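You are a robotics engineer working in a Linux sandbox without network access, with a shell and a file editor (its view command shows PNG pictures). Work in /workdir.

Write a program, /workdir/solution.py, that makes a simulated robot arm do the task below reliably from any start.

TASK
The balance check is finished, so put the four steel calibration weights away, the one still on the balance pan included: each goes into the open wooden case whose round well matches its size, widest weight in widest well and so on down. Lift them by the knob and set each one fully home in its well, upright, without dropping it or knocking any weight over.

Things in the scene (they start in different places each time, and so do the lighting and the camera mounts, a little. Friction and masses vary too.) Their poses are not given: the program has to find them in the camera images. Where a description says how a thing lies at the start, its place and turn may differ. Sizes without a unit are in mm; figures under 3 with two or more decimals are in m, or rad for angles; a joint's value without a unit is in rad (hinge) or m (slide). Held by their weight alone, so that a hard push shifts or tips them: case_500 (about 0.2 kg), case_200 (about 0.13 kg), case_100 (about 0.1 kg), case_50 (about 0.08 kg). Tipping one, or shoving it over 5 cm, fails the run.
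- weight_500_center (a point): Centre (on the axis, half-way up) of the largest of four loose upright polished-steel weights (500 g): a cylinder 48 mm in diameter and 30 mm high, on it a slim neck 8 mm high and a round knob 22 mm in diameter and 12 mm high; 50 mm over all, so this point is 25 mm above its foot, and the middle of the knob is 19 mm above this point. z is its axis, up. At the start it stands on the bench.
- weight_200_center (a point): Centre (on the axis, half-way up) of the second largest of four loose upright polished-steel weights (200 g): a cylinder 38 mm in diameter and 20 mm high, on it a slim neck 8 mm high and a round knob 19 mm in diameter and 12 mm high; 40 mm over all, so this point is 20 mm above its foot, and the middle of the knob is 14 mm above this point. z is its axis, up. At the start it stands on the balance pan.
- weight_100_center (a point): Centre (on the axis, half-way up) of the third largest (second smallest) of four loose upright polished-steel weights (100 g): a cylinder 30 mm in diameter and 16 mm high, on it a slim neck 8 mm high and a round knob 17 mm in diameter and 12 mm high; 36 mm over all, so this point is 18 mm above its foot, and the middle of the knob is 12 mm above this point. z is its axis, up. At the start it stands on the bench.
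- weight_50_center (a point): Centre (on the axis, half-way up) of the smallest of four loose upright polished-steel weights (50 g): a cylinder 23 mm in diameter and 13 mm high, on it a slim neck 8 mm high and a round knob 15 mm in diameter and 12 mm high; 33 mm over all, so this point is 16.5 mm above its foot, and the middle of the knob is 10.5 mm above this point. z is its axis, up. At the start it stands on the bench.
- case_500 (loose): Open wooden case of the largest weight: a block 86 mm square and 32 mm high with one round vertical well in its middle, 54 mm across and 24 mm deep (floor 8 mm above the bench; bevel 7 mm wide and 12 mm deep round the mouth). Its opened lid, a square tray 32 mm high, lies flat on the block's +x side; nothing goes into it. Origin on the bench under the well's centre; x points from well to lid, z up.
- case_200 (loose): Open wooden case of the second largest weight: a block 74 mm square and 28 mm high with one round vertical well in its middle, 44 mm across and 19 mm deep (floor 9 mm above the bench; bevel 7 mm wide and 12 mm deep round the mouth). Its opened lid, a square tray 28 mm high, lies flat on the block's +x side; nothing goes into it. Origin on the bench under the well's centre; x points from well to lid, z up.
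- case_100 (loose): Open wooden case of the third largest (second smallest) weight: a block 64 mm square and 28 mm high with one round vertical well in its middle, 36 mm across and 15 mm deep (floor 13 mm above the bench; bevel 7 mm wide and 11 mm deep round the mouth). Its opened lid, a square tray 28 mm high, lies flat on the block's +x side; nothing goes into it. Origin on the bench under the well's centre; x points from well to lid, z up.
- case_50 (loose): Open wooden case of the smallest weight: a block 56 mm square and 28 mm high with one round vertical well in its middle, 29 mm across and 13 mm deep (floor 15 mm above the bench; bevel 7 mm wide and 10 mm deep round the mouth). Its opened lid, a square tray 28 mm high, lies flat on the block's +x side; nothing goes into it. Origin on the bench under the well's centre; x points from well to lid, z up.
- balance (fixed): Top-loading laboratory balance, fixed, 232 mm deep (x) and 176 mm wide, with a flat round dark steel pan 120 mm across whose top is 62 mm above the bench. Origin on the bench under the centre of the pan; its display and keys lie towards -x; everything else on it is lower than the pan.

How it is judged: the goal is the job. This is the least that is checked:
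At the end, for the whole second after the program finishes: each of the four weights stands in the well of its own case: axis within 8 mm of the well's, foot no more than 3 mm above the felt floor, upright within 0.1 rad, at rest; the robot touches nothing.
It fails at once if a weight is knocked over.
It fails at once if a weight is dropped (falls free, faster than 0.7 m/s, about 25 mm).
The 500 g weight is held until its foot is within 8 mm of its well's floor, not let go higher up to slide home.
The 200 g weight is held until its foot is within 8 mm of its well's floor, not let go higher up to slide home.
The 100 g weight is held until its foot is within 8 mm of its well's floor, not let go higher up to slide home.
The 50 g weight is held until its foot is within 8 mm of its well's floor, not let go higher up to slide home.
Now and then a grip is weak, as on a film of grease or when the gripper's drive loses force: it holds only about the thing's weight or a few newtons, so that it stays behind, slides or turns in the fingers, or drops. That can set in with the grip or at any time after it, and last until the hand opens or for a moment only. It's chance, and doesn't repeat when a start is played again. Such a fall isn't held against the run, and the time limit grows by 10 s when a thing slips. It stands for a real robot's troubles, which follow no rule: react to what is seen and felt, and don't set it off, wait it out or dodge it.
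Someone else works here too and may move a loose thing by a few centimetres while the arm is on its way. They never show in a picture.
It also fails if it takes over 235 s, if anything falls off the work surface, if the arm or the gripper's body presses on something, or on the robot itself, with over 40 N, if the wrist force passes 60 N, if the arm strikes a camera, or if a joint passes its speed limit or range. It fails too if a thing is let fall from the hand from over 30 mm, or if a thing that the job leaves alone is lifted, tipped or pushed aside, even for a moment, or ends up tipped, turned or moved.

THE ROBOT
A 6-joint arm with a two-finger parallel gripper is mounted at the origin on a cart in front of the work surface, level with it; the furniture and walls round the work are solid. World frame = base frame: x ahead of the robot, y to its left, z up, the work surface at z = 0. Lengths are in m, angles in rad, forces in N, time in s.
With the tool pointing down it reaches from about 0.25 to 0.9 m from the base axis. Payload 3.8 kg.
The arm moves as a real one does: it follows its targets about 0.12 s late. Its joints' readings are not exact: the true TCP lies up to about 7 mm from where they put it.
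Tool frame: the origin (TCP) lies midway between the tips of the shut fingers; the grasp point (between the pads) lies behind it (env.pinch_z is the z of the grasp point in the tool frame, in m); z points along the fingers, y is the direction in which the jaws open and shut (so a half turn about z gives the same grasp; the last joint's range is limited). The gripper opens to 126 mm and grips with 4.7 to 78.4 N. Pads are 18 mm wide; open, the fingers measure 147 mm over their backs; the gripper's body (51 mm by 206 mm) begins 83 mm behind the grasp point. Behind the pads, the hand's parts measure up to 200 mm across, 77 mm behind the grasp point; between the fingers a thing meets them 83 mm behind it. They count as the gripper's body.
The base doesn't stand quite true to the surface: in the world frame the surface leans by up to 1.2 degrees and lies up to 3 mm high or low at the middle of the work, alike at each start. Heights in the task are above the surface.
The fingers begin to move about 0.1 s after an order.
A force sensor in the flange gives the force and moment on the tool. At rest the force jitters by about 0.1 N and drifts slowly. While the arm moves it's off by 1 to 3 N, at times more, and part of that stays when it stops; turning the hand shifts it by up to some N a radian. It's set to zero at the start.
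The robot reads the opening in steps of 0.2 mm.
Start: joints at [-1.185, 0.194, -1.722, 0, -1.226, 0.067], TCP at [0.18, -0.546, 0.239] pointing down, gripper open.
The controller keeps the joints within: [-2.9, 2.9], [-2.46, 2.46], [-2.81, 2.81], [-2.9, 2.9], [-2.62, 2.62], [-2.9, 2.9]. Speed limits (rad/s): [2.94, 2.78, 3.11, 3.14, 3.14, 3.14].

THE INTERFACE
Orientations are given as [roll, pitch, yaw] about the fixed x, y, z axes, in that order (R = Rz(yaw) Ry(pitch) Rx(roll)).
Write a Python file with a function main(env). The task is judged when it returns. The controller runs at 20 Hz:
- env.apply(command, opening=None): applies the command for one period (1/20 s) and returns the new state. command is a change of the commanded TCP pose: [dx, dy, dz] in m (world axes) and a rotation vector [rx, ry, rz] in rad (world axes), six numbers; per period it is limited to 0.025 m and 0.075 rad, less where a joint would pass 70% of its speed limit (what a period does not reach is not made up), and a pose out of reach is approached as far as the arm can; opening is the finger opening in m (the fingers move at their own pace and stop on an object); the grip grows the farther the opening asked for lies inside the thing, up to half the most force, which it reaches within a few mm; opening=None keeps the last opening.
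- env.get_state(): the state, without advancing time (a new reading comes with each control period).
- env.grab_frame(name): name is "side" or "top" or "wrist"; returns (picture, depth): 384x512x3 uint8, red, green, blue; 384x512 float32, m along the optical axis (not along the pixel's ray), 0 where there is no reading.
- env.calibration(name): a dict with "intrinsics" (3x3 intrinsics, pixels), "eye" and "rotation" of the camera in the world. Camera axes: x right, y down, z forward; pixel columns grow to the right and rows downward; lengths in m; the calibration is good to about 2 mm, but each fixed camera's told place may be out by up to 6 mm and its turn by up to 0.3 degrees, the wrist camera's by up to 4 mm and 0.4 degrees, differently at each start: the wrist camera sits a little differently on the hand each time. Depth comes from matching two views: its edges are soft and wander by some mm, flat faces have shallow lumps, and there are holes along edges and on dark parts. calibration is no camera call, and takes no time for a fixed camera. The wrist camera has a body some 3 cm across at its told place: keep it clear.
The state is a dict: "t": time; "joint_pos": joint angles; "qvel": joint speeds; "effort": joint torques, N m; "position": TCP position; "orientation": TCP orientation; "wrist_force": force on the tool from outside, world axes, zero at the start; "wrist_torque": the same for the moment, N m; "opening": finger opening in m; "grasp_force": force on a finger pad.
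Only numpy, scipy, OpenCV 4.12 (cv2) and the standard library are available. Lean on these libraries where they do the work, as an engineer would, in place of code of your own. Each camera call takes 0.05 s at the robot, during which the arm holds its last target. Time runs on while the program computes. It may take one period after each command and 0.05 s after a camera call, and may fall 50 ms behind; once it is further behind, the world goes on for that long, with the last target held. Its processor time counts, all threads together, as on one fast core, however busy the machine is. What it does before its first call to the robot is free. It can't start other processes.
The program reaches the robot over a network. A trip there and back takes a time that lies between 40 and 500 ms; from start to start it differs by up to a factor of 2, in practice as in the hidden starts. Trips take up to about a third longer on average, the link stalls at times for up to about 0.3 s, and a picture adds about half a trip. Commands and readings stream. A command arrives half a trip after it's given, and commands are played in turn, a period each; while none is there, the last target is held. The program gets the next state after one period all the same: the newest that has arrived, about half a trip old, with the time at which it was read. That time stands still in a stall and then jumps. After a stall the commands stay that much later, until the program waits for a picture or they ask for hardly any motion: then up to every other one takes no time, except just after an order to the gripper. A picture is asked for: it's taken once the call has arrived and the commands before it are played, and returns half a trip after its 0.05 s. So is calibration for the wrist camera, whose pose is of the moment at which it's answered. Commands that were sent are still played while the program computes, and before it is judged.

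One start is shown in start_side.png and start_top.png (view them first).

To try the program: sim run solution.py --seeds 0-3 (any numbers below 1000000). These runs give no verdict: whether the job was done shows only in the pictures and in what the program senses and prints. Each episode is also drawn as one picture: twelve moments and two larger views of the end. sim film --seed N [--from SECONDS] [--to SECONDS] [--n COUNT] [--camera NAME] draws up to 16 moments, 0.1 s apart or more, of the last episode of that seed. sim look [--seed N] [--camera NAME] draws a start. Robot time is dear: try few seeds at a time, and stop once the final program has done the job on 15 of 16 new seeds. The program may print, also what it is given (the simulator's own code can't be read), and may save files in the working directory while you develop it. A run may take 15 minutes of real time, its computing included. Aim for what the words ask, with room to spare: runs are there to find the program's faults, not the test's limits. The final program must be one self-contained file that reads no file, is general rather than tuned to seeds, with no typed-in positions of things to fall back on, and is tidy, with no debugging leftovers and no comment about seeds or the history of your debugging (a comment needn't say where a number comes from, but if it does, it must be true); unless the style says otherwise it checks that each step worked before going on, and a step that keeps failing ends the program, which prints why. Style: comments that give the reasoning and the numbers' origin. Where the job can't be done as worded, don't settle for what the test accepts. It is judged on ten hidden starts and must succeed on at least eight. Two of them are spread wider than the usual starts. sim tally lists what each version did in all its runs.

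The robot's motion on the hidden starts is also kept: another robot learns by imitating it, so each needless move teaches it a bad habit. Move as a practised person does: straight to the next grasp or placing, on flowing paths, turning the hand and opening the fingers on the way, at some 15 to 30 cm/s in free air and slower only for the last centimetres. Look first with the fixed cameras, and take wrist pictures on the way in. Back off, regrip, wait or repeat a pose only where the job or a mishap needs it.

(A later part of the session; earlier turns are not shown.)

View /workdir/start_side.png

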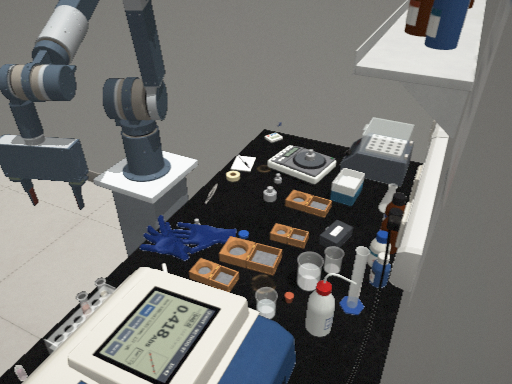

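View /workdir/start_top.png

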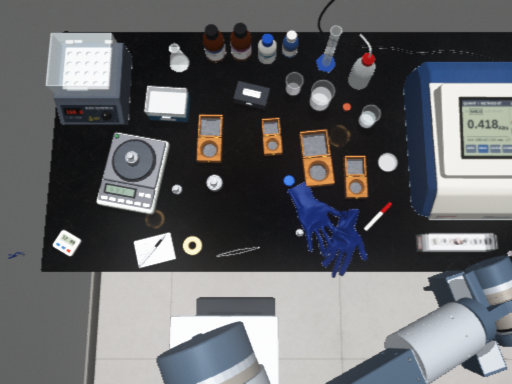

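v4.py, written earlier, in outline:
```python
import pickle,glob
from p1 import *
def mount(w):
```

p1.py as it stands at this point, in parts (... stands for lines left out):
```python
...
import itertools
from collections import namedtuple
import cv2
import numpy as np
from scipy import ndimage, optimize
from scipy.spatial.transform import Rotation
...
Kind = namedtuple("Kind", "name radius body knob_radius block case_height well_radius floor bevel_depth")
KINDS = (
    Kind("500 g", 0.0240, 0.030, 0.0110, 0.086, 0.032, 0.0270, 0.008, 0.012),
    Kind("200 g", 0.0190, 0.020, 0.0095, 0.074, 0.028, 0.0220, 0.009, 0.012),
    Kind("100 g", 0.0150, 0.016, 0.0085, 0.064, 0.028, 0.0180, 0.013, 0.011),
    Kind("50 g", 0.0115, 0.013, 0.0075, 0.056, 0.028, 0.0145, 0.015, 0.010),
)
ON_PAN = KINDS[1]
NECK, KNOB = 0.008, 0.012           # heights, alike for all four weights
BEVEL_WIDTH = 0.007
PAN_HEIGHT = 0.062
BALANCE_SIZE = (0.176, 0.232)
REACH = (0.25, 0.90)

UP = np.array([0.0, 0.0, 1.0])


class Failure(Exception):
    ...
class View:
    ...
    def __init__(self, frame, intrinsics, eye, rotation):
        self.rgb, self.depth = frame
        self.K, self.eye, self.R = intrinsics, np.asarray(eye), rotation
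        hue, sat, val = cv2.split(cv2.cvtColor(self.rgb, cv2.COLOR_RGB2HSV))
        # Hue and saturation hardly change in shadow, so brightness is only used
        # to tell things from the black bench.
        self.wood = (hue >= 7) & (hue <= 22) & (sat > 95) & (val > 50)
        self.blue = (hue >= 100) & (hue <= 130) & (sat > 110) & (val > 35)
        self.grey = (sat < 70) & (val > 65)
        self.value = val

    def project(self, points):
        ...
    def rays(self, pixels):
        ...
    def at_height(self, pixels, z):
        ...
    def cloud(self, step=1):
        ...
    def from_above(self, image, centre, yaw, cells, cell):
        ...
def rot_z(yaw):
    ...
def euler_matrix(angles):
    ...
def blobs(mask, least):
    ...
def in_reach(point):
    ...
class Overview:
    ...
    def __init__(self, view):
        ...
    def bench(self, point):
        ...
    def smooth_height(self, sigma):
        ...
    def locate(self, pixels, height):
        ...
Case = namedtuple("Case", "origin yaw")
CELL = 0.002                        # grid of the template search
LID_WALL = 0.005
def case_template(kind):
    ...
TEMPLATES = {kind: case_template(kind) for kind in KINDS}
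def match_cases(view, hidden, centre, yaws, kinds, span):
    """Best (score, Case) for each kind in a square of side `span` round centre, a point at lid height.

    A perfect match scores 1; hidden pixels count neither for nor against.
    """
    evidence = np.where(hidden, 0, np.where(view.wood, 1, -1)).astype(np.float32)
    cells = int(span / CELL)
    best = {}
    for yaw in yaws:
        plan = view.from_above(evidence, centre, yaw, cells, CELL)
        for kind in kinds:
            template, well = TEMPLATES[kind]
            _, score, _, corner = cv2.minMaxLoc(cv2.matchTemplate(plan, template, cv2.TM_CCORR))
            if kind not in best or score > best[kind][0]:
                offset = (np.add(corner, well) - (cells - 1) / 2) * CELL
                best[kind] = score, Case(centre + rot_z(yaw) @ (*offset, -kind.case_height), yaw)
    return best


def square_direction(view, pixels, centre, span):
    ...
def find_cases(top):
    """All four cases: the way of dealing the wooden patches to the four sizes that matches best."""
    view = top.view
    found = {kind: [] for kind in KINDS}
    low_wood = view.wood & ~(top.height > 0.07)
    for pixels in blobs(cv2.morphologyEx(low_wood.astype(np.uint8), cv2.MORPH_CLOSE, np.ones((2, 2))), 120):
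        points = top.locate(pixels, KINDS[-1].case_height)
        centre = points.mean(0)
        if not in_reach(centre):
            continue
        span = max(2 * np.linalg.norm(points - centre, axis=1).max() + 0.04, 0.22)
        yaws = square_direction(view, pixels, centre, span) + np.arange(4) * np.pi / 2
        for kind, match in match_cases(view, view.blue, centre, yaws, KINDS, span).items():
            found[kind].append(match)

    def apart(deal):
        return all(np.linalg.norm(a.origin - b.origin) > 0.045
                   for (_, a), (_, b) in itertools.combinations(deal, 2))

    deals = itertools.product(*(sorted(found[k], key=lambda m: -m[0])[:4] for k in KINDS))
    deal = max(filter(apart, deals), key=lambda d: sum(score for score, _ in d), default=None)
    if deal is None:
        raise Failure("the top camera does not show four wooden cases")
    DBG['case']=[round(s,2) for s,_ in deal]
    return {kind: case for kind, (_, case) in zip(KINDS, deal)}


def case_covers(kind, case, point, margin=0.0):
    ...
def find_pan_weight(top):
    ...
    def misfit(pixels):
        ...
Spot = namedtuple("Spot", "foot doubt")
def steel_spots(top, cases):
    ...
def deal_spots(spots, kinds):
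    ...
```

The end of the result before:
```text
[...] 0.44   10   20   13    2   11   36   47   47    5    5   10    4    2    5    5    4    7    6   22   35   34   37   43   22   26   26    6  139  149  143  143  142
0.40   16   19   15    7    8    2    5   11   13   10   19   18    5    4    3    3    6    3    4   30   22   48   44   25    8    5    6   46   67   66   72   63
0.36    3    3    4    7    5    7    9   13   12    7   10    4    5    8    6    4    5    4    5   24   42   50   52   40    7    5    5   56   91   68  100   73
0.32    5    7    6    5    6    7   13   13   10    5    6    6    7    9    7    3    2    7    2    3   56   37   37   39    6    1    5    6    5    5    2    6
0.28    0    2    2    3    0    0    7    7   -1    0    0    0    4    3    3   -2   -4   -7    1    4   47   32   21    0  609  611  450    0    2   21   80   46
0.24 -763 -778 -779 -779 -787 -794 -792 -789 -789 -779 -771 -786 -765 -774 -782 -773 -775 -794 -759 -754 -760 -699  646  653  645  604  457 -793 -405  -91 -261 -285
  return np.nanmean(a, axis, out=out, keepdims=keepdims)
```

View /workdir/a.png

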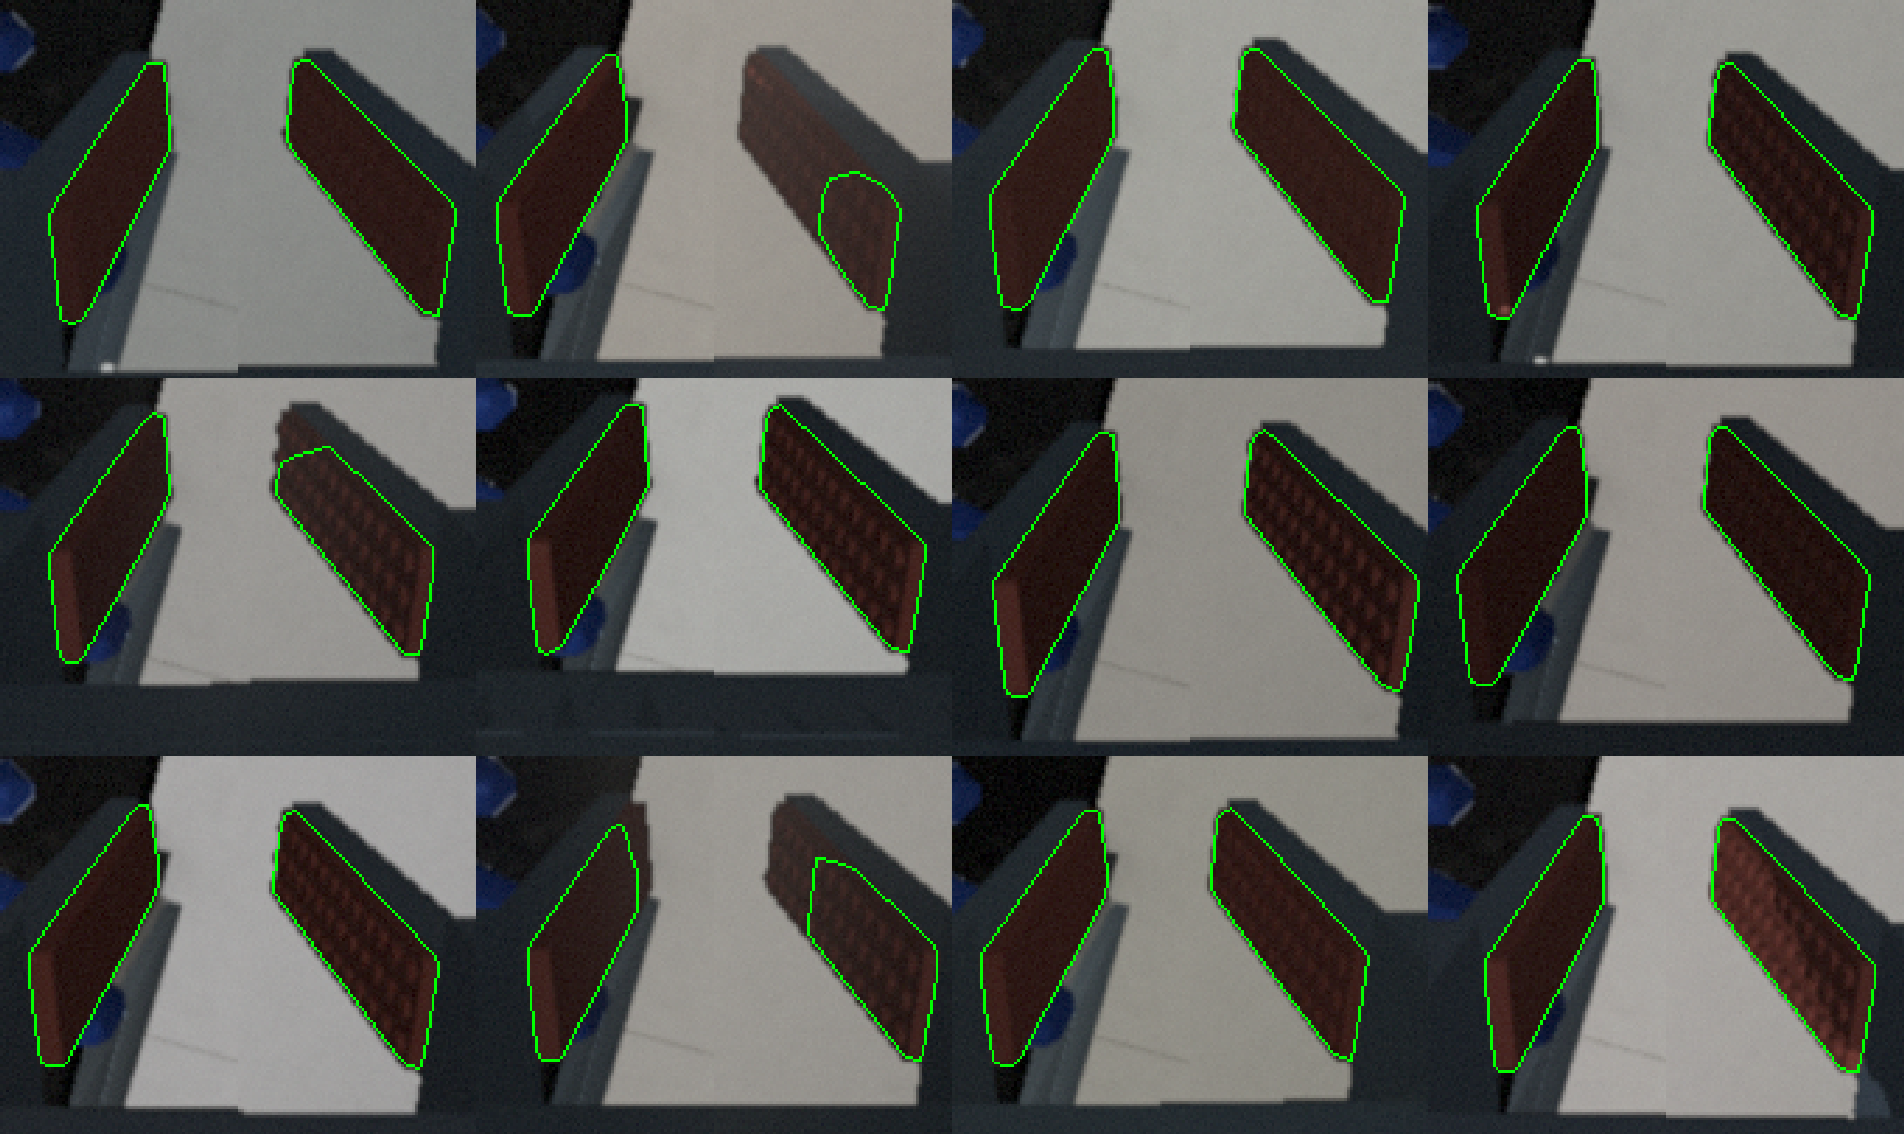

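```bash
cd /workdir; sed -i 's/rgb=v.rgb.astype(int);red=.*/rgb=cv2.blur(v.rgb.astype("f4"),(3,3));red=(rgb[...,0]-1.15*rgb[...,1]>2)\&(rgb[...,0]-1.15*rgb[...,2]>2)/; /^# obstacles/,$d' v5.py; python3 v5.py; cp a.png b.png
cat > p2.py <<'E'
from p1 import *
# ------------------------------------------------ close looks with the wrist camera
Knob = namedtuple("Knob", "top radius axis")


def find_knobs(view, points):
    """Every knob in the picture: a flat steel disc that stands clear of all round it."""
    z = np.where(np.isfinite(points[..., 2]) & ~view.hand, points[..., 2], -0.02).astype(np.float32)
    z = cv2.medianBlur(z, 5)
    # Opening with a window wider than any knob (some 30 mm at the usual range) leaves the ground.
    proud = (z - cv2.morphologyEx(z, cv2.MORPH_OPEN, np.ones((55, 55), np.uint8)) > 0.009) & view.grey
    knobs = []
    for pixels in blobs(proud, 150):
        level = z[pixels[:, 1], pixels[:, 0]]
        top = np.median(level[level > np.percentile(level, 95) - 0.004])
        # The outline 8 mm below the top takes in that much of the knob's near wall,
        # so its middle is the axis 4 mm down.
        outline = view.at_height(pixels[level > top - 0.008], top - 0.004)
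        spread = np.linalg.eigvalsh(np.cov(outline[:, :2].T))
        radius = 2 * np.sqrt(spread[0])
        if not (0.005 < radius < 0.0135 and spread[1] < 2.6 * spread[0]):
            continue
        centre = outline.mean(0)
        face = points[pixels[:, 1], pixels[:, 0]]
        face = face[(np.linalg.norm(face[:, :2] - centre[:2], axis=1) < 0.7 * radius) & (face[:, 2] > top - 0.005)]
        if len(face) < 40:
            continue
        (top, *slope), *_ = np.linalg.lstsq(np.column_stack([np.ones(len(face)), face[:, :2] - centre[:2]]), face[:, 2], rcond=None)
        axis = np.array([-slope[0], -slope[1], 1.0])
        knobs.append(Knob(np.array([*centre[:2], top]), radius, axis / np.linalg.norm(axis)))
    return knobs


def case_edges(kind, eye):
    """Points on the borders of a case's wood, as seen from eye, and their directions away from the wood.

    All in the case's frame.  Where a wall faces the camera, the border is at its foot.
    """
    half = kind.block / 2
    across = np.linspace(-0.85 * half, 0.85 * half, 24)
    points = [(-half, y) for y in across]
    normals = [(-1, 0)] * len(across)
    for side in (-1, 1):
        for x in (*across, *(across[::2] + kind.block)):
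            points.append((x, side * half))
            normals.append((0, side))
    outer = len(points)
    for angle in np.linspace(0, 2 * np.pi, 48, endpoint=False):
        inward = -np.array([np.cos(angle), np.sin(angle)])
        points.append(-inward * kind.well_radius)
        normals.append(inward)
    points, normals = np.array(points), np.array(normals, float)
    facing = np.sum((eye[:2] - points) * normals, 1) > 0
    z = np.where(facing, 0.0, kind.case_height)
    z[outer:] = np.where(facing[outer:], kind.floor, kind.case_height - kind.bevel_depth)
    return np.column_stack([points, z]), np.column_stack([normals, 0 * z])


def fit_case(view, points, kind, case):
    """Pull a roughly placed case onto the picture: height from the depth, the rest from colour edges.

    Returns the case and the number of edge points that lie within 1 mm of it.
    """
    local = (points[view.wood & ~view.hand] - case.origin) @ rot_z(case.yaw)
    face = local[(np.abs(local[:, :2]).max(1) < kind.block / 2 - 0.002)
                 & (np.hypot(local[:, 0], local[:, 1]) > kind.well_radius + BEVEL_WIDTH + 0.002)]
    if len(face) < 200:
        return case, 0
    origin, yaw = case.origin + UP * (np.median(face[:, 2]) - kind.case_height), case.yaw

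    rgb = view.rgb.astype(np.float32)
    warmth = np.maximum(rgb[..., 0] - rgb[..., 2], 0)       # high on wood only
    # Anything that stands above the case hides its edges: hand, held weight, a glove.
    covered = cv2.dilate((points[..., 2] > origin[2] + kind.case_height + 0.004).astype(np.float32), np.ones((7, 7)))
    for search in (0.006, 0.003, 0.002):
        R = rot_z(yaw)
        edge, normal = case_edges(kind, (view.eye - origin) @ R)
        steps = np.linspace(-search, search, 25)
        probes = view.project(origin + (edge[:, None] + normal[:, None] * steps[:, None]) @ R.T).astype(np.float32)
        profile = cv2.remap(warmth, probes, None, cv2.INTER_LINEAR, borderMode=cv2.BORDER_REPLICATE)
        hidden = cv2.remap(covered, probes, None, cv2.INTER_NEAREST, borderValue=1).any(1)
        fall = np.maximum(profile[:, :-1] - profile[:, 1:], 0)
        sharp = np.where(fall > 0.5 * fall.max(1, keepdims=True), fall, 0)
        offset = sharp @ (steps[:-1] + steps[1:]) / 2 / (sharp.sum(1) + 1e-6)
        seen = ~hidden & (profile[:, -1] < 0.6 * profile[:, 0] - 8)
        if seen.sum() < 20:
            return case, 0
        effect = np.column_stack([normal[:, :2], np.cross(edge, normal)[:, 2]])[seen]
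        fit = optimize.least_squares(lambda move: (effect @ move - offset[seen]) * 1000, np.zeros(3),
                                     jac=lambda _: effect * 1000, loss="cauchy", f_scale=search * 250)
        origin, yaw = origin + R @ (*fit.x[:2], 0), yaw + fit.x[2]
    DBG['e']=(probes[:,12][seen],fit.fun,seen)
    return Case(origin, yaw), int(np.sum(np.abs(fit.fun) < 1))


def find_case(view, points, kind, last):
    """The case near where it was last seen, or None."""
    hidden = view.blue | view.hand | (points[..., 2] > last.origin[2] + kind.case_height + 0.02)
    centre = last.origin + rot_z(last.yaw) @ (kind.block / 2, 0, kind.case_height)
    yaws = last.yaw + np.radians(np.arange(-24, 25, 4))
    score, rough = match_cases(view, hidden, centre, yaws, [kind], 2 * kind.block + 0.16)[kind]
    case, support = fit_case(view, points, kind, rough)
    DBG['c']=(score,support,rough)
    return case if support >= 45 else None
E
cat > t2.py <<'E'
from v4 import *
from p2 import *
import time
ims=[]
for w in W:
  for e in w['out']:
    v=mk(w,e);k=KINDS[e['k']];t=time.time();P=v.cloud()
    v.hand=cv2.dilate((P[...,2]>e['s2']['position'][2]-.005).astype('u1'),np.ones((7,7)))>0
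    im=v.rgb[...,::-1].copy();im=cv2.resize(im,None,fx=2,fy=2)
    pr=lambda p:(v.project(p)*2+.5).round().astype(int)
    if e['typ']=='w':
        ks=find_knobs(v,P);print(k.name,round(time.time()-t,3),[((q.top-e['p']-UP*(k.body+.02))*1e3,round(q.radius*1e3,1),q.axis[:2]) for q in ks])
        for q in ks:
            a=np.linspace(0,6.3,30);cv2.polylines(im,[pr(q.top+k.knob_radius*np.c_[np.cos(a),np.sin(a),0*a])],True,(0,0,255))
    else:
        c=find_case(v,P,k,Case(e['p']+[.02,-.03,0],e['yaw']+.1));print(' case',k.name,round(time.time()-t,3),DBG['c'][:2],(c.origin-e['p'])*1e3,(c.origin-DBG['c'][2].origin)*1e3,c.yaw-e['yaw'],len(DBG['e'][1]),np.median(abs(DBG['e'][1])).round(2))
        for p,r in zip(*DBG['e'][:2]):cv2.circle(im,(p*2+.5).round().astype(int),1,(0,255,0) if abs(r)<1 else (0,0,255),-1)
    ims.append(im[150:520,380:720])
cv2.imwrite('a.png',np.vstack([np.hstack(ims[i:i+6]) for i in range(0,24,6)]))
E
python3 t2.py
```

View /workdir/a.png

```text
[2029, 2529]
[2211, 2342]
[2122, 2544]
[2026, 2432]
[1935, 2303]
[1988, 2449]
[2142, 2661]
[2158, 2470]
[2178, 2496]
[2008, 2483]
[2091, 2343]
[1996, 2486]
[  8.09  -0.12   2.35 -51.17  -4.25] 0.931493139834786
[ 1.44 -0.43  0.73] 1.7 [-62.72  63.64] 1.08
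[0.75 3.29 0.32] 3.4 [-63.14  63.34] 1.27
[-1.08  0.62  1.31] 1.8 [-62.9   63.48] 0.96
[ 2.11 -0.05 -0.49] 2.2 [-63.42  62.99] 0.64
[-1.6   0.56 -2.89] 3.4 [-63.41  63.4 ] 0.95
[-3.71 -0.21 -1.63] 4.1 [-62.56  63.28] 0.6
[-0.79 -0.53  2.91] 3.1 [-62.89  63.48] 0.98
[-0.77  1.64  0.76] 2.0 [-63.29  63.91] 1.14
[0.12 1.82 0.94] 2.1 [-63.83  63.57] 0.91
[-0.73 -1.03  1.03] 1.6 [-62.63  62.85] 0.66
[ 1.34  3.18 -2.09] 4.0 [-63.1   63.37] 1.12
[ 2.35 -0.62 -1.25] 2.7 [-62.95  63.59] 0.51
 case 100 g 0.042 (0.6651511192321777, 136) [6.03 2.06 8.33] [-1.65  1.96  8.33] -0.003110422009338018 137 0.28
 case 50 g 0.033 (0.6716266870498657, 141) [7.52 4.09 8.35] [-2.17 -2.58  8.35] 0.01525954043861176 142 0.3
50 g 0.02 [(array([4.13, 7.64, 8.33]), np.float64(7.1), array([ 0.02, -0.01]))]
 case 200 g 0.031 (0.5690020322799683, 132) [8.74 8.8  8.84] [-3.1  -2.41  8.84] 0.005298533471130948 133 0.27
500 g 0.017 [(array([4.17, 8.53, 6.59]), np.float64(10.4), array([-0., -0.])), (array([-29.96, 150.81,  -7.86]), np.float64(8.4), array([-0.02,  0.02]))]
 case 500 g 0.031 (0.5451415777206421, 126) [ 5.31  9.73 13.51] [-2.9  -1.65 13.51] 0.010337373783920467 126 0.21
100 g 0.02 [(array([5.51, 9.45, 9.13]), np.float64(7.9), array([-0.04, -0.01]))]
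200 g 0.018 [(array([ 5.56, 12.44, 10.03]), np.float64(9.0), array([-0.05, -0.  ])), (array([-34.53,  52.59, -29.88]), np.float64(8.8), array([-0.05,  0.01])), (array([ -69.59, -150.41,  -56.56]), np.float64(7.6), array([-0.  , -0.05]))]
 case 50 g 0.03 (0.6628133058547974, 142) [5.43 7.15 4.07] [-3.08  2.33  4.07] -0.009219091613516583 144 0.15
 case 100 g 0.027 (0.7765159606933594, 138) [8.13 9.39 4.47] [-1.35  0.24  4.47] -0.029754057437482336 140 0.14
100 g 0.017 [(array([8.15, 7.35, 5.18]), np.float64(7.8), array([-0.03, -0.03]))]
 case 200 g 0.029 (0.6504998207092285, 131) [9.68 9.23 5.44] [-2.54  0.21  5.44] 0.003234094058282011 133 0.18
50 g 0.017 [(array([ 9.43, 10.55,  5.66]), np.float64(6.8), array([ 0.01, -0.02]))]
 case 500 g 0.028 (0.5652036666870117, 124) [10.23 13.87 10.4 ] [ 4.18 -1.41 10.4 ] -0.00016061761361603477 125 0.19
500 g 0.018 [(array([ 6.72, 13.16,  6.73]), np.float64(10.8), array([-0.03, -0.01]))]
200 g 0.018 [(array([12.23, 15.7 ,  8.05]), np.float64(9.2), array([ 0.01, -0.02])), (array([ -75.15, -155.02,  -44.77]), np.float64(10.5), array([-0.  , -0.04]))]
 case 200 g 0.027 (0.5347214937210083, 116) [ 2.42  0.23 -5.29] [-1.32  0.03 -5.29] -0.03905557402807412 116 0.24
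 case 50 g 0.031 (0.464546799659729, 142) [ 4.68  1.55 -4.95] [-2.94 -2.96 -4.95] 0.007294267106976365 144 0.17
500 g 0.017 [(array([ 6.92,  3.18, -4.99]), np.float64(10.3), array([0.  , 0.02]))]
 case 500 g 0.034 (0.3704073131084442, 132) [ 8.65  3.88 -0.23] [-2.2  -1.7  -0.23] -0.009813221107153963 132 0.35
50 g 0.021 [(array([ 8.59,  6.32, -4.41]), np.float64(7.0), array([-0.02, -0.02])), (array([-54.33, 126.43,  -1.57]), np.float64(7.9), array([-0.06,  0.02]))]
 case 100 g 0.03 (0.4829432964324951, 142) [ 8.33  6.22 -3.97] [ 0.18  0.55 -3.97] 0.00735936131282406 143 0.31
100 g 0.019 [(array([  69.  , -112.59,   -8.1 ]), np.float64(6.7), array([-0.02, -0.  ])), (array([ 6.68,  8.3 , -4.7 ]), np.float64(7.8), array([0.01, 0.01]))]
200 g 0.022 [(array([ 6.34,  6.65, -2.96]), np.float64(8.8), array([-0.02,  0.01])), (array([-34.19,  50.21, -43.03]), np.float64(5.7), array([-0.14,  0.41]))]
```

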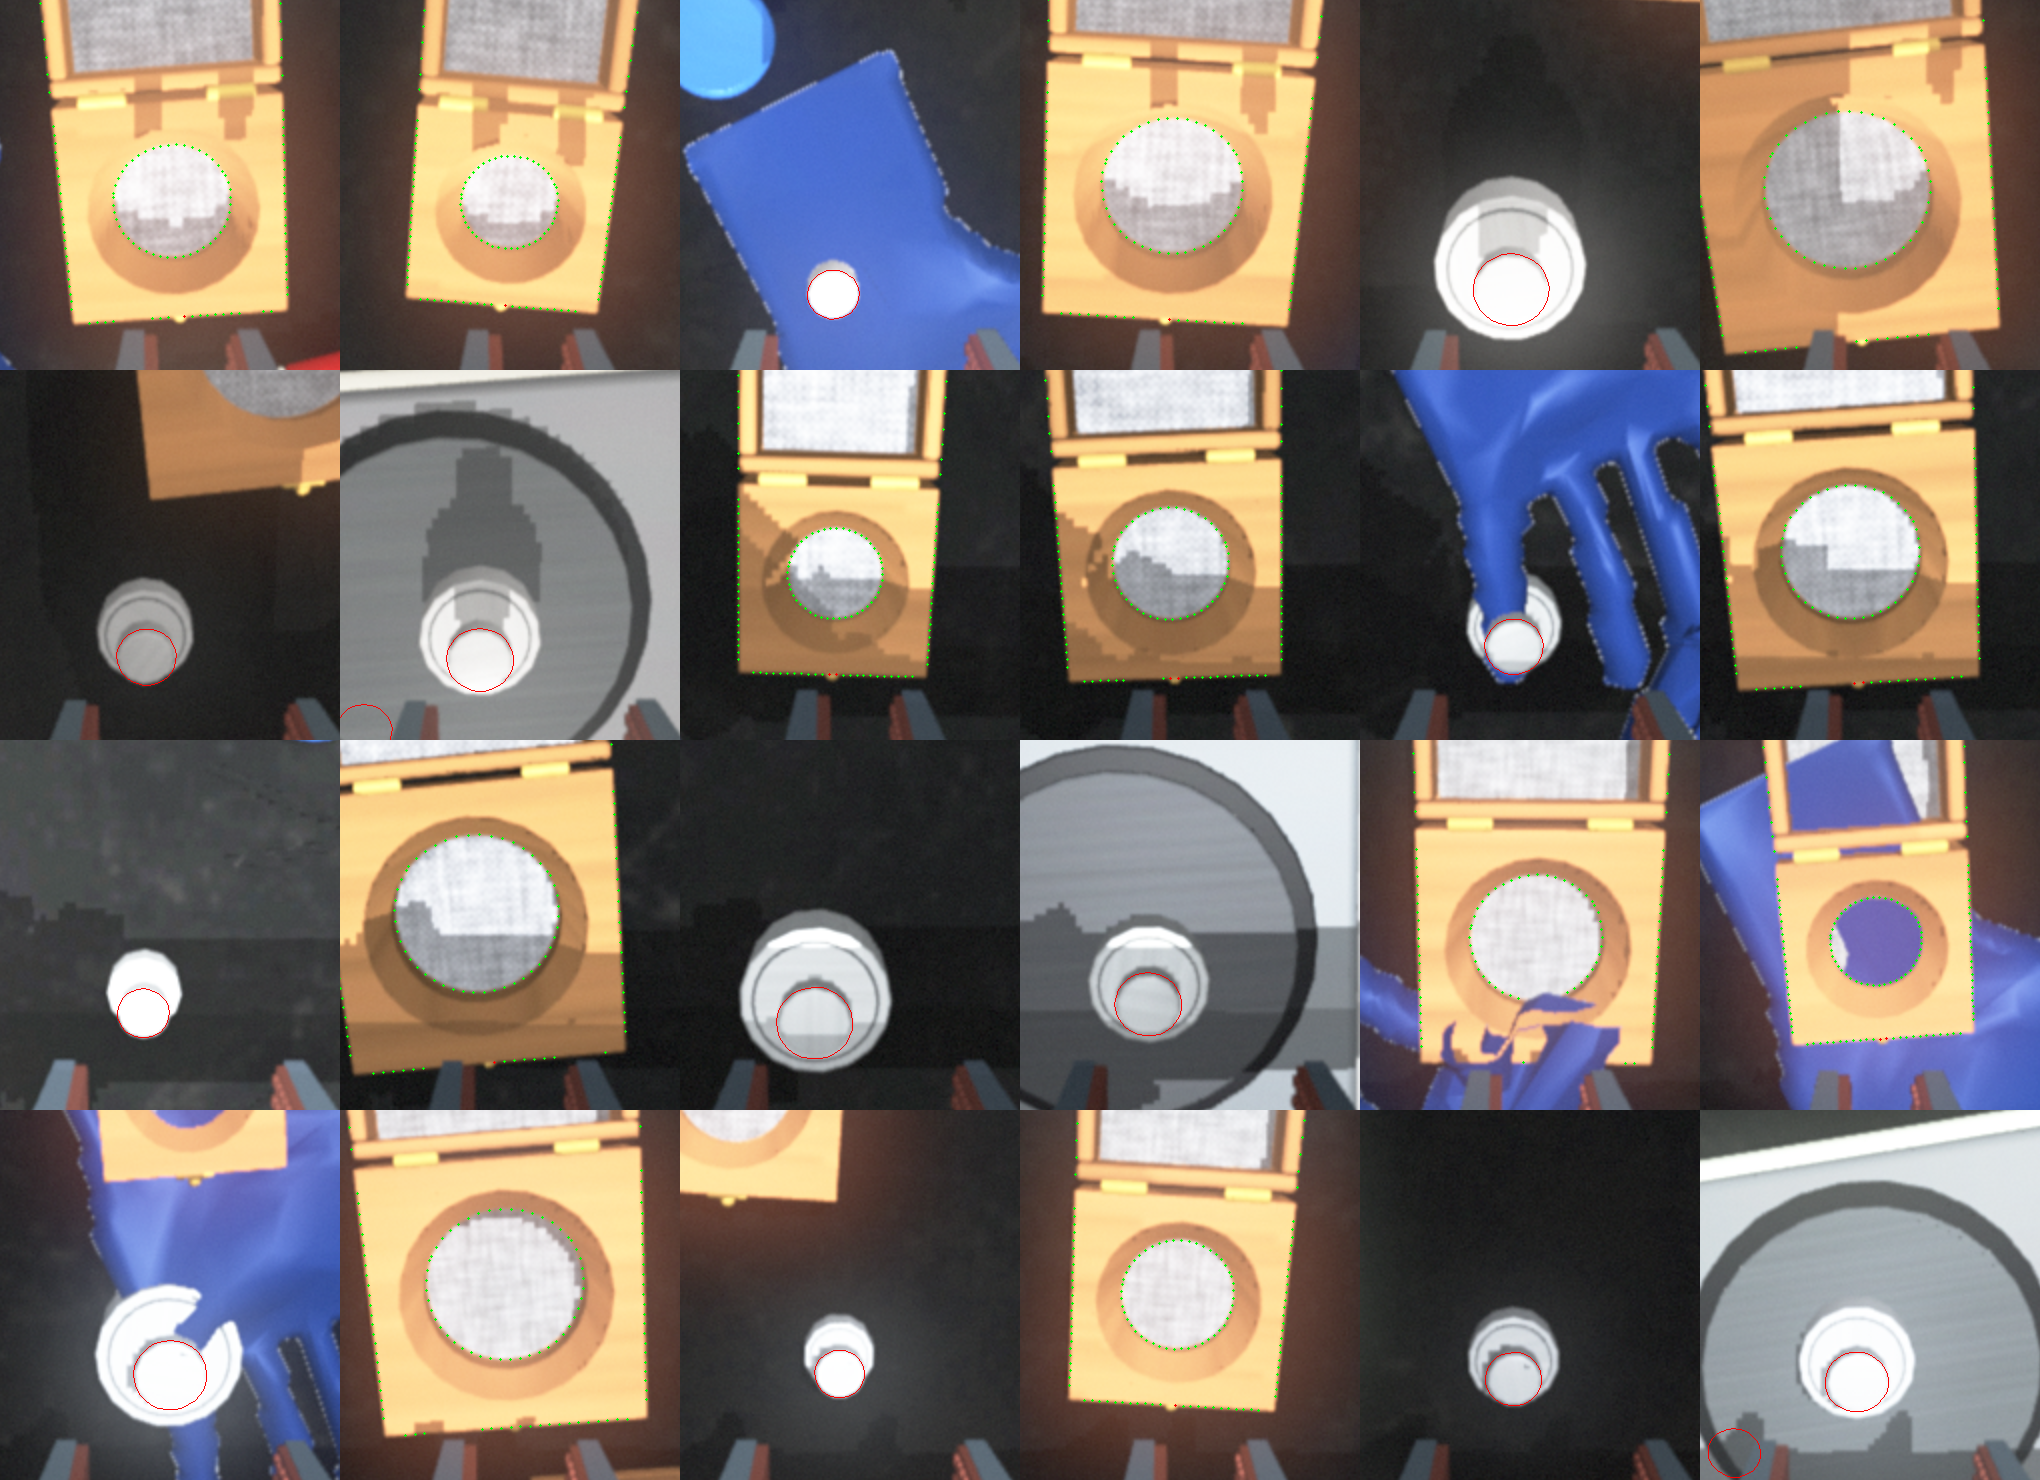

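```bash
cd /workdir; python3 - <<'E'
a=open('p1.py').read().replace("DBG={}\n","").replace("    DBG['case']=[round(s,2) for s,_ in deal]\n","")
a=a.replace("        self.value = val\n","        self.value = val\n        self.hand = np.zeros_like(self.grey)\n")
a=a.replace("centre + rot_z(yaw) @ (*offset, -kind.case_height)","centre + rot_z(yaw) @ (*offset, -CASE_TOP)").replace("top.locate(pixels, KINDS[-1].case_height)","top.locate(pixels, CASE_TOP)")
a=a.replace("BEVEL_WIDTH = 0.007\n","BEVEL_WIDTH = 0.007\nCASE_TOP = 0.030                    # within 2 mm for all four cases\n")
b=open('p2.py').read().replace("from p1 import *\n","\n\n").replace("    DBG['e']=(probes[:,12][seen],fit.fun,seen)\n","").replace("    DBG['c']=(score,support,rough)\n","")
b=b.replace("(kind.block / 2, 0, kind.case_height)","(kind.block / 2, 0, CASE_TOP)")
b=b.replace("""    z = np.where(np.isfinite(points[..., 2]) & ~view.hand, points[..., 2], -0.02).astype(np.float32)
    z = cv2.medianBlur(z, 5)
""","""    # Unknown pixels are set far too high, so that they never pass for ground.
    z = cv2.medianBlur(np.where(np.isfinite(points[..., 2]) & ~view.hand, points[..., 2], 1).astype(np.float32), 5)
""").replace("> 0.009) & view.grey","> 0.009) & view.grey & (z < 1)")
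c='''

# ------------------------------------------------------------------- the arm
PERIOD = 0.05
ARM_LAG = 0.12
# The red pads in the tool frame (half width, thickness, upper and lower end),
# fitted to wrist pictures of the open hand.
PAD = (0.0081, 0.0024, -0.0512, -0.0043)
FAST, RISE, NEAR, SLOW = 0.28, 0.18, 0.12, 0.04     # m/s
TURN_RATE = 1.2                                     # rad/s; the controller allows 1.5
BUMP = 15.0                                         # N; well over the sensor's 3 N of error


class Mishap(Exception):
    """Something went wrong that another try may mend."""


def hand_rotation(yaw):
    return euler_matrix([np.pi, 0.0, yaw])


def camera_offset(view, opening):
    """How far the wrist camera sits from its told place, from where it sees the two pads.

    view has its pose in the tool frame.  The outline of each pad is compared
    with that of a box by how far it extends in 24 directions.
    """
    red, green, blue = cv2.split(cv2.blur(view.rgb.astype(np.float32), (3, 3)))
    is_red = red - 1.15 * np.maximum(green, blue) > 2
    angles = np.linspace(0, 2 * np.pi, 24, endpoint=False)
    directions = np.stack([np.cos(angles), np.sin(angles)])
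    pads = []
    for side in (-1, 1):
        corners = np.array(list(itertools.product(
            (-PAD[0], PAD[0]), (side * opening / 2, side * (opening / 2 + PAD[1])), PAD[2:])))
        window = np.zeros(is_red.shape, np.uint8)
        cv2.fillConvexPoly(window, cv2.convexHull(view.project(corners).astype(np.int32)), 1)
        patch = max(blobs(is_red & (cv2.dilate(window, np.ones((41, 41))) > 0), 500), key=len, default=None)
        if patch is None:
            raise Failure("the wrist camera does not show the finger pads")
        pads.append((corners, (patch @ directions).max(0) + 0.3))

    def misfit(offset_mm):
        return np.concatenate([(view.project(corners - offset_mm / 1000) @ directions).max(0) - extent
                               for corners, extent in pads])

    return optimize.least_squares(misfit, np.zeros(3), loss="soft_l1", f_scale=0.5).x / 1000


class Arm:
    """The arm with its hand pointing down.  A pose is (x, y, z, yaw) of the TCP."""

    def __init__(self, env):
        self.env = env
        told = env.calibration("wrist")
        before = env.get_state()["t"]
        frame = env.grab_frame("wrist")
        self.state = env.get_state()
        # A picture takes one and a half trips and a period.  An order shows in the
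        # readings after a trip (up to a third longer on average) and the arm's lag.
        trip = np.clip((self.state["t"] - before - PERIOD) / 1.5, 0.04, 0.5)
        self.delay = 1.2 * trip + ARM_LAG
        R = euler_matrix(self.state["orientation"])
        self.intrinsics = told["intrinsics"]
        self.camera_eye = (told["eye"] - self.state["position"]) @ R
        self.camera_R = R.T @ euler_matrix(told["rotation"])
        self.camera_eye += camera_offset(View(frame, self.intrinsics, self.camera_eye, self.camera_R),
                                         self.state["opening"])
        self.pose = np.append(self.state["position"], self.state["orientation"][2])    # as commanded
        self.velocity = np.zeros(4)
        self.opening = None
        self.tare()

    def tare(self):
        self.rest_force = np.array(self.state["wrist_force"])

    @property
    def force(self):
        return self.state["wrist_force"] - self.rest_force

    def step(self, pose):
        move = pose - self.pose
        self.state = self.env.apply([*move[:3], 0.0, 0.0, move[3]], self.opening)
        self.pose, self.velocity = np.array(pose), move

    def hold(self, seconds, until=lambda: False):
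        for _ in range(round(seconds / PERIOD)):
            self.step(self.pose)
            if until():
                return True
        return False

    def glide(self, legs, until=lambda: False, blend=0.45):
        """Pass through (pose, speed) legs in one flowing motion; True if `until` cut it short.

        The polyline is averaged over `blend` seconds, which rounds its corners
        and eases the start and the stop.
        """
        poses = np.array([self.pose] + [pose for pose, _ in legs])
        spans = [max(np.linalg.norm(move[:3]) / speed, abs(move[3]) / TURN_RATE, 1e-6)
                 for move, (_, speed) in zip(np.diff(poses, axis=0), legs)]
        times = np.append(0, np.cumsum(spans))
        window = np.hanning(round(blend / PERIOD) + 2)[1:-1]
        ticks = np.arange(2 - len(window), np.ceil(times[-1] / PERIOD) + len(window)) * PERIOD
        path = np.column_stack([np.convolve(np.interp(ticks, times, axis), window / window.sum(), "valid")
                                for axis in poses.T])
        for pose in path:
            self.step(pose)
            if until():
                self.brake()
                return True
        return False

    def brake(self):
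        while np.linalg.norm(self.velocity[:3]) > 0.002:
            self.step(self.pose + 0.55 * self.velocity)

    def look(self, settle=0.2):
        """Wrist view and its points.  The lagging arm must have come to rest, or the pose is not the picture's."""
        self.hold(settle)
        frame = self.env.grab_frame("wrist")
        self.state = self.env.get_state()
        self.tare()
        tcp, R = self.state["position"], euler_matrix(self.state["orientation"])
        view = View(frame, self.intrinsics, tcp + R @ self.camera_eye, R @ self.camera_R)
        points = view.cloud()
        x, y, z = np.moveaxis((points - tcp) @ R, -1, 0)
        fingers = (z < 0.003) & (np.abs(x) < 0.03) & (np.abs(np.abs(y) - self.state["opening"] / 2 - 0.009) < 0.011)
        view.hand = cv2.dilate((fingers | (z < -0.035)).astype(np.uint8), np.ones((7, 7))) > 0
        return view, points


# ------------------------------------------------------------------- the job
TIP_GAP = 0.0045        # fingertips above a weight's shoulder: about the middle of the 8 mm neck
SPARE = 0.020           # opening beyond the knob's width
SQUEEZE = 0.006         # opening asked for inside the knob's width: the full grip
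TRAVEL_HEIGHT = 0.072   # clears the tallest thing in the cases (58 mm) by 14 mm
BODY_BACK = 0.088       # the hand's wide parts begin 77 mm behind the grasp point, 11.5 mm behind the tips
TRIES = 4


def knob_height(kind):
    return kind.body + NECK + KNOB


def pose_at(point, yaw):
    return np.append(point, yaw)


def hand_reach(obstacles, pose, margin):
    """For each obstacle point, the TCP height at which the hand's body or camera just clears it."""
    x, y, _ = ((obstacles - pose[:3]) @ rot_z(pose[3])).T
    body = (np.abs(x) < 0.026 + margin) & (np.abs(y) < 0.103 + margin)
    camera = (x > 0) & (x < 0.10 + margin) & (np.abs(y) < 0.03 + margin)
    return obstacles[:, 2] + margin - np.where(body, BODY_BACK, np.where(camera, 0.16, np.inf))


def free_yaw(obstacles, tcp, kind, wanted, margin):
    """The yaw nearest to `wanted` at which the open fingers and the hand have room at tcp."""
    around = obstacles[(np.linalg.norm(obstacles[:, :2] - tcp[:2], axis=1) < 0.15) & (obstacles[:, 2] > tcp[2] - 0.003)]
    around = around[np.linalg.norm(around[:, :2] - tcp[:2], axis=1) > kind.radius + margin]
    finger_back = kind.knob_radius + SPARE / 2 + 0.0105
    bearing = np.arctan2(tcp[1], tcp[0])

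    def cost(yaw):
        x, y, _ = ((around - tcp) @ rot_z(yaw)).T
        hits = (np.abs(x) < 0.009 + margin) & (np.abs(y) < finger_back + margin)
        hits |= hand_reach(around, pose_at(tcp, yaw), 1.5 * margin) > tcp[2]
        return 0.3 * hits.sum() + abs(yaw - wanted) + 0.1 * abs(yaw - bearing)

    # The last joint's angle is bearing - yaw; 2.4 rad keeps it inside its range.
    return min((yaw for yaw in wanted + np.radians(np.arange(-100, 101, 10)) if abs(yaw - bearing) < 2.4), key=cost)


class Job:
    def __init__(self, env):
        told = env.calibration("top")
        top = Overview(View(env.grab_frame("top"), told["intrinsics"], told["eye"], euler_matrix(told["rotation"])))
        self.arm = Arm(env)
        self.top = top
        self.cases = find_cases(top)
        on_bench = [kind for kind in KINDS if kind != ON_PAN]
        self.spots = steel_spots(top, self.cases)
        self.feet = {kind: spot.foot for kind, spot in deal_spots(self.spots, on_bench).items()}
        self.feet[ON_PAN] = find_pan_weight(top)
        # What the hand must steer round: all that stands on the bench but the soft gloves.
        # The arm itself is higher than 0.3 m, or close to its TCP.
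        height = cv2.medianBlur(np.nan_to_num(top.height).astype(np.float32), 3)
        arm = cv2.dilate((height > 0.3).astype(np.uint8), np.ones((9, 9))) > 0
        glove = top.view.blue & (height < 0.07)
        points = top.points[(height > 0.014) & np.isfinite(top.height) & ~arm & ~glove][::2]
        self.obstacles = points[(np.linalg.norm(points[:, :2] - self.arm.pose[:2], axis=1) > 0.12)
                                & (np.hypot(points[:, 0], points[:, 1]) < REACH[1] + 0.1)]

    def order(self):
        """The sequence with the shortest empty runs."""
        def length(kinds):
            starts = [self.arm.pose] + [self.cases[kind].origin for kind in kinds]
            return sum(np.linalg.norm(self.feet[kind][:2] - start[:2]) for kind, start in zip(kinds, starts))
        return min(itertools.permutations(KINDS), key=length)

    def travel(self, goal, hang=0.0, until=lambda: False):
        """Up, over whatever lies between, and on to goal; `hang` is how far a load reaches below the tips."""
        start = self.arm.pose
        shares = np.linspace(0, 1, 13)
        poses = start + shares[:, None] * (goal - start)
        near = self.obstacles[np.linalg.norm(self.obstacles[:, :2] - poses[6, :2], axis=1)
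                              < np.linalg.norm(goal[:2] - start[:2]) / 2 + 0.14]
        for pose in poses:
            under = near[np.linalg.norm(near[:, :2] - pose[:2], axis=1) < 0.055, 2]
            pose[2] = max(pose[2], self.top.bench(pose) + TRAVEL_HEIGHT + hang,
                          under.max(initial=0) + 0.02 + hang, hand_reach(near, pose, 0.015).max(initial=0))
        # A string pulled taut over those heights.
        taut = [0]
        while taut[-1] < len(poses) - 1:
            i = taut[-1]
            taut.append(i + 1 + np.argmax((poses[i + 1:, 2] - poses[i, 2]) / (shares[i + 1:] - shares[i])))
        return self.arm.glide([(poses[0], RISE)] + [(poses[i], FAST) for i in taut[1:]], until)

    def bumped(self):
        return np.linalg.norm(self.arm.force) > BUMP

    def pick(self, kind):
        arm = self.arm
        grasp = self.feet[kind] + UP * (kind.body + TIP_GAP)
        yaw = free_yaw(self.obstacles, grasp, kind, 0.0, 0.012)
        arm.opening = 2 * kind.knob_radius + SPARE
        self.travel(pose_at(grasp + UP * 0.055, yaw))
        view, points = arm.look()
        expected = self.feet[kind] + UP * knob_height(kind)
        knob = min(find_knobs(view, points), key=lambda k: np.linalg.norm(k.top - expected))
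        self.feet[kind] = knob.top - UP * knob_height(kind)
        grasp = self.feet[kind] + UP * (kind.body + TIP_GAP)
        print(kind.name, 'knob', (knob.top - expected) * 1e3, knob.radius * 1e3, knob.axis, 'track', (arm.state['position'] - arm.pose[:3]) * 1e3)
        solid = points[::2, ::2][(~view.hand & ~view.blue & np.isfinite(points[..., 2]))[::2, ::2]]
        yaw = free_yaw(solid, grasp, kind, yaw, 0.005)
        if arm.glide([(pose_at(grasp + UP * 0.028, yaw), NEAR), (pose_at(grasp + UP * 0.008, yaw), NEAR), (pose_at(grasp, yaw), SLOW)], self.bumped, 0.3):
            raise Mishap("bump")
        width = 2 * kind.knob_radius
        arm.opening = width - SQUEEZE
        arm.hold(2.0, lambda: arm.state["grasp_force"] > 10)
        print('  grasp', arm.state['t'], arm.state["opening"], arm.state["grasp_force"], (arm.state['position'] - grasp) * 1e3, arm.force, yaw)
        offset = (self.feet[kind] - arm.state["position"]) @ hand_rotation(yaw)
        return offset * (1, 0, 1)

    def place(self, kind, foot):
        arm, case = self.arm, self.cases[kind]
        lost = lambda: arm.state["opening"] < 2 * kind.knob_radius - 0.003
        yaw = free_yaw(self.obstacles, case.origin + UP * (kind.floor + foot[2]), kind, 0.0, 0.012)
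        hover = case.origin + rot_z(yaw) @ (-0.032, 0, TRAVEL_HEIGHT + foot[2])
        if self.travel(pose_at(hover, yaw), foot[2], lost):
            arm.look()
            raise Mishap("lost")
        view, points = arm.look()
        new = find_case(view, points, kind, case)
        print('  case', (new.origin - case.origin) * 1e3, new.yaw - case.yaw, yaw, 'track', (arm.state['position'] - arm.pose[:3]) * 1e3, arm.state['opening'], arm.state['grasp_force'])
        case = self.cases[kind] = new
        home = case.origin + UP * kind.floor - hand_rotation(yaw) @ foot
        depth = kind.case_height - kind.floor
        touched = lambda: arm.force[2] > 4.0
        arm.glide([(pose_at(home + UP * (depth + 0.02), yaw), NEAR), (pose_at(home + UP * (depth + 0.002), yaw), NEAR),
                   (pose_at(home + UP * 0.001, yaw), SLOW)], touched, 0.3)
        arm.glide([(pose_at(home - UP * 0.006, yaw), 0.002 / arm.delay)], touched, PERIOD)
        print('  touch', arm.state['t'], (arm.state['position'] - home) * 1e3, (arm.pose[:3] - home) * 1e3, arm.force)
        arm.opening = 2 * kind.knob_radius + SPARE
        view, points = arm.look(0.3)
        seat = case.origin + UP * (kind.floor + knob_height(kind))
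        print('  seated', [((k.top - seat) * 1e3, k.radius * 1e3, k.axis) for k in find_knobs(view, points)])


def main(env):
    np.set_printoptions(precision=2, suppress=True, linewidth=200)
    job = Job(env)
    print('delay', job.arm.delay, job.arm.camera_eye * 1e3)
    for kind in job.order():
        job.place(kind, job.pick(kind))
    job.arm.glide([(job.arm.pose + (0, 0, 0.05, 0), RISE)])
'''
open('solution.py','w').write(a.rstrip()+"\n"+b+c)
E
cat > rec.txt <<'E'

import pickle as _p, time as _t, traceback as _tb
_main=main
class _Rec:
    def __init__(s,env):s.e=env;s.log=[];s.fr=[];s.pinch_z=env.pinch_z
    def apply(s,c,opening=None):
        st=s.e.apply(c,opening);s.log.append((np.array(c),opening,st));return st
    def get_state(s):return s.e.get_state()
    def calibration(s,n):return s.e.calibration(n)
    def grab_frame(s,n):
        f=s.e.grab_frame(n);s.log.append((None,n,s.e.get_state()));return f
_views=[]
_look=Arm.look
def _l(self,*a,**k):
    v,p=_look(self,*a,**k);_views.append(dict(f=(v.rgb,v.depth),K=v.K,eye=v.eye,R=v.R,hand=v.hand,s=self.state,pose=self.pose.copy()));return v,p
Arm.look=_l
def main(env):
    np.set_printoptions(precision=2, suppress=True, linewidth=200)
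    r=_Rec(env)
    try:_main(r)
    except Exception:print(_tb.format_exc())
    n='data/r_%d.pkl'%(_t.time()*1000%1e9);print(n)
    _p.dump(dict(log=r.log,views=_views),open(n,'wb'))
E
cat > dev.sh <<'E'
cat solution.py rec.txt > dev.py; sim run dev.py --seeds $1
E
sh dev.sh 0-1
```

```text
seed 0: ran (39.9 s, 0.06 s of it while the program computed)
  peaks (forces smoothed over 0.04 s; joint_speed as a share of its limit): {'wrist_N': 19.98, 'joint_speed': 0.25}
  printed:
    delay 0.45336 [  84.45  -11.96 -178.48]
    500 g knob [0.89 1.92 7.07] 10.713515943653997 [ 0.01 -0.02  1.  ] track [-0.16 -0.81  1.47]
      grasp 5.8 0.020884 39.20731890946627 [ 0.52 -0.71  1.22] [ 0.29 -0.01 -1.27] 0.0
      case [1.68 0.78 7.19] 0.012151439188427267 0.0 track [0.38 0.26 1.33] 0.020884 39.199467077851295
      touch 9.975 [ 0.24 -0.71  0.04] [ 0.    0.   -2.75] [-0.98 -0.4   6.26]
      seated [(array([ 19.83, 133.83, -21.96]), np.float64(7.830675883620172), array([ 0.02, -0.01,  1.  ])), (array([-0.34, -0.41, -0.03]), np.float64(10.542605777361304), array([-0.03, -0.01,  1.  ]))]
    100 g knob [2.19 2.57 7.27] 8.16079151629251 [-0.   -0.03  1.  ] track [-0.17  0.17  1.35]
      grasp 13.825 0.015889999999999998 39.208096750080585 [ 0.65 -1.2   1.41] [ 0.19 -0.24  1.71] 0.0
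      case [3.69 0.55 6.42] 0.007396745997413745 0.0 track [0.06 0.02 1.43] 0.015889999999999998 39.19861502945423
      touch 18.0917 [ 0.44 -0.78  1.04] [-0.    0.   -2.09] [-0.36  0.76  4.5 ]
      seated [(array([ 0.73, -0.53,  0.75]), np.float64(8.074196830811832), array([-0.01,  0.01,  1.  ]))]
    200 g knob [-3.54 -1.55  7.76] 9.387816249757611 [-0.02 -0.04  1.  ] track [-0.53  0.09  1.15]
      grasp 23.4833 0.017932999999999998 39.2074029520154 [ 0.5  -0.87  1.18] [ 0.21  0.28 -0.26] 0.0
      case [3.64 6.81 6.71] 0.008858679821495845 0.0 track [ 0.06 -1.66  1.58] 0.017932999999999998 39.20048609375954
      touch 27.8083 [ 0.06 -0.74  0.59] [ 0.    0.   -2.75] [-0.2   0.08  4.62]
      seated [(array([ 0.56, -0.35,  0.44]), np.float64(9.111093447381243), array([-0.01, -0.01,  1.  ]))]
    50 g knob [2.35 4.08 7.2 ] 6.912413886379011 [-0.01 -0.01  1.  ] track [ 0.31 -0.65  1.48]
      grasp 32.125 0.013847 39.20287951827049 [ 0.6  -0.62  1.34] [-0.09  0.23  0.58] 0.0
      case [ 1.93 -3.31  7.47] 0.00471183884062155 -0.5235987755982988 track [0.06 0.17 1.21] 0.013847 39.200177416205406
      touch 36.85 [ 0.47 -1.05  3.29] [ 0.    0.   -0.32] [ 1.07  1.47 12.72]
      seated [(array([ 0.65, -1.36,  0.2 ]), np.float64(7.355265700308005), array([-0.01,  0.02,  1.  ]))]
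    data/r_226368060.pkl
seed 1: ran (48.3 s, 0.07 s of it while the program computed)
  peaks (forces smoothed over 0.04 s; joint_speed as a share of its limit): {'wrist_N': 24.71, 'joint_speed': 0.22}
  printed:
    delay 0.69328 [  83.71   -8.23 -178.9 ]
    100 g knob [10.81 -6.23  5.24] 8.157835885053359 [-0.01  0.02  1.  ] track [ 0.06 -0.68  1.27]
      grasp 6.6833 0.015889999999999998 39.20876406133175 [ 0.93 -0.85  1.55] [ 0.46  0.26 -0.3 ] 0.0
      case [13.23 -9.76  7.38] 0.01362396703480076 0.0 track [-0.   -1.08  1.46] 0.015889999999999998 39.20002955943346
      touch 12.2083 [ 0.41 -0.64 -0.8 ] [ 0.   0.  -3.9] [-0.18  0.11  4.03]
      seated [(array([ 0.16, -0.44, -0.54]), np.float64(8.35074836822329), array([-0.01,  0.01,  1.  ]))]
    50 g knob [11.2  -4.93  5.74] 6.992700363220183 [-0.05 -0.01  1.  ] track [ 0.82 -0.71  1.77]
      grasp 17.5667 0.013847 39.24502797424793 [ 2.02 -0.81  2.11] [1.46 0.24 4.5 ] 0.0
      case [ 9.97 -7.72  6.37] 0.020142561113405434 -0.17453292519943295 track [ 0.06 -1.36  1.32] 0.013847 39.198540821671486
      touch 22.3 [ 0.46 -0.35  0.09] [ 0.    0.   -2.89] [-0.68  0.7   5.62]
      seated [(array([ 0.15, -0.39, -0.26]), np.float64(7.273639380730367), array([0.01, 0.  , 1.  ]))]
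    500 g knob [ 8.09 -3.77  5.54] 10.806938315055234 [ 0.01 -0.01  1.  ] track [ 0.75 -1.04  1.99]
      grasp 27.3583 0.020884 39.20624613761902 [ 0.73 -0.67  1.51] [0.23 0.51 0.37] 0.0
      case [12.3  -5.49  6.51] 0.005256963769246947 0.0 track [-0.49 -1.72  0.88] 0.020884 39.19415920972824
      touch 32.35 [ 0.12 -0.71 -0.36] [ 0.    0.   -3.18] [-0.91 -0.54  4.84]
      seated [(array([ 0.59, -0.67, -0.51]), np.float64(10.784692056975063), array([-0., -0.,  1.]))]
    200 g knob [ 5.11 -3.1   5.84] 9.424334597132738 [ 0.01 -0.03  1.  ] track [ 0.44 -1.17  1.27]
      grasp 37.9583 0.017932999999999998 39.20733030885458 [ 0.51 -0.64  1.38] [-0.02  0.13  0.63] 0.0
      case [  8.28 -11.24   6.93] 0.0028542475354064872 -0.17453292519943295 track [-0.1  -1.17  1.42] 0.017932999999999998 39.19809378683567
      touch 44.7417 [ 0.45 -0.47  0.5 ] [ 0.    0.   -2.32] [0.81 0.83 6.24]
      seated [(array([-0.13, -0.34,  0.07]), np.float64(9.042705299127396), array([-0.01,  0.04,  1.  ]))]
    data/r_226369350.pkl
seed 0 drawn, picture: /workdir/pics/film_33_0.png
seed 1 drawn, picture: /workdir/pics/film_33_1.png
2 run
```

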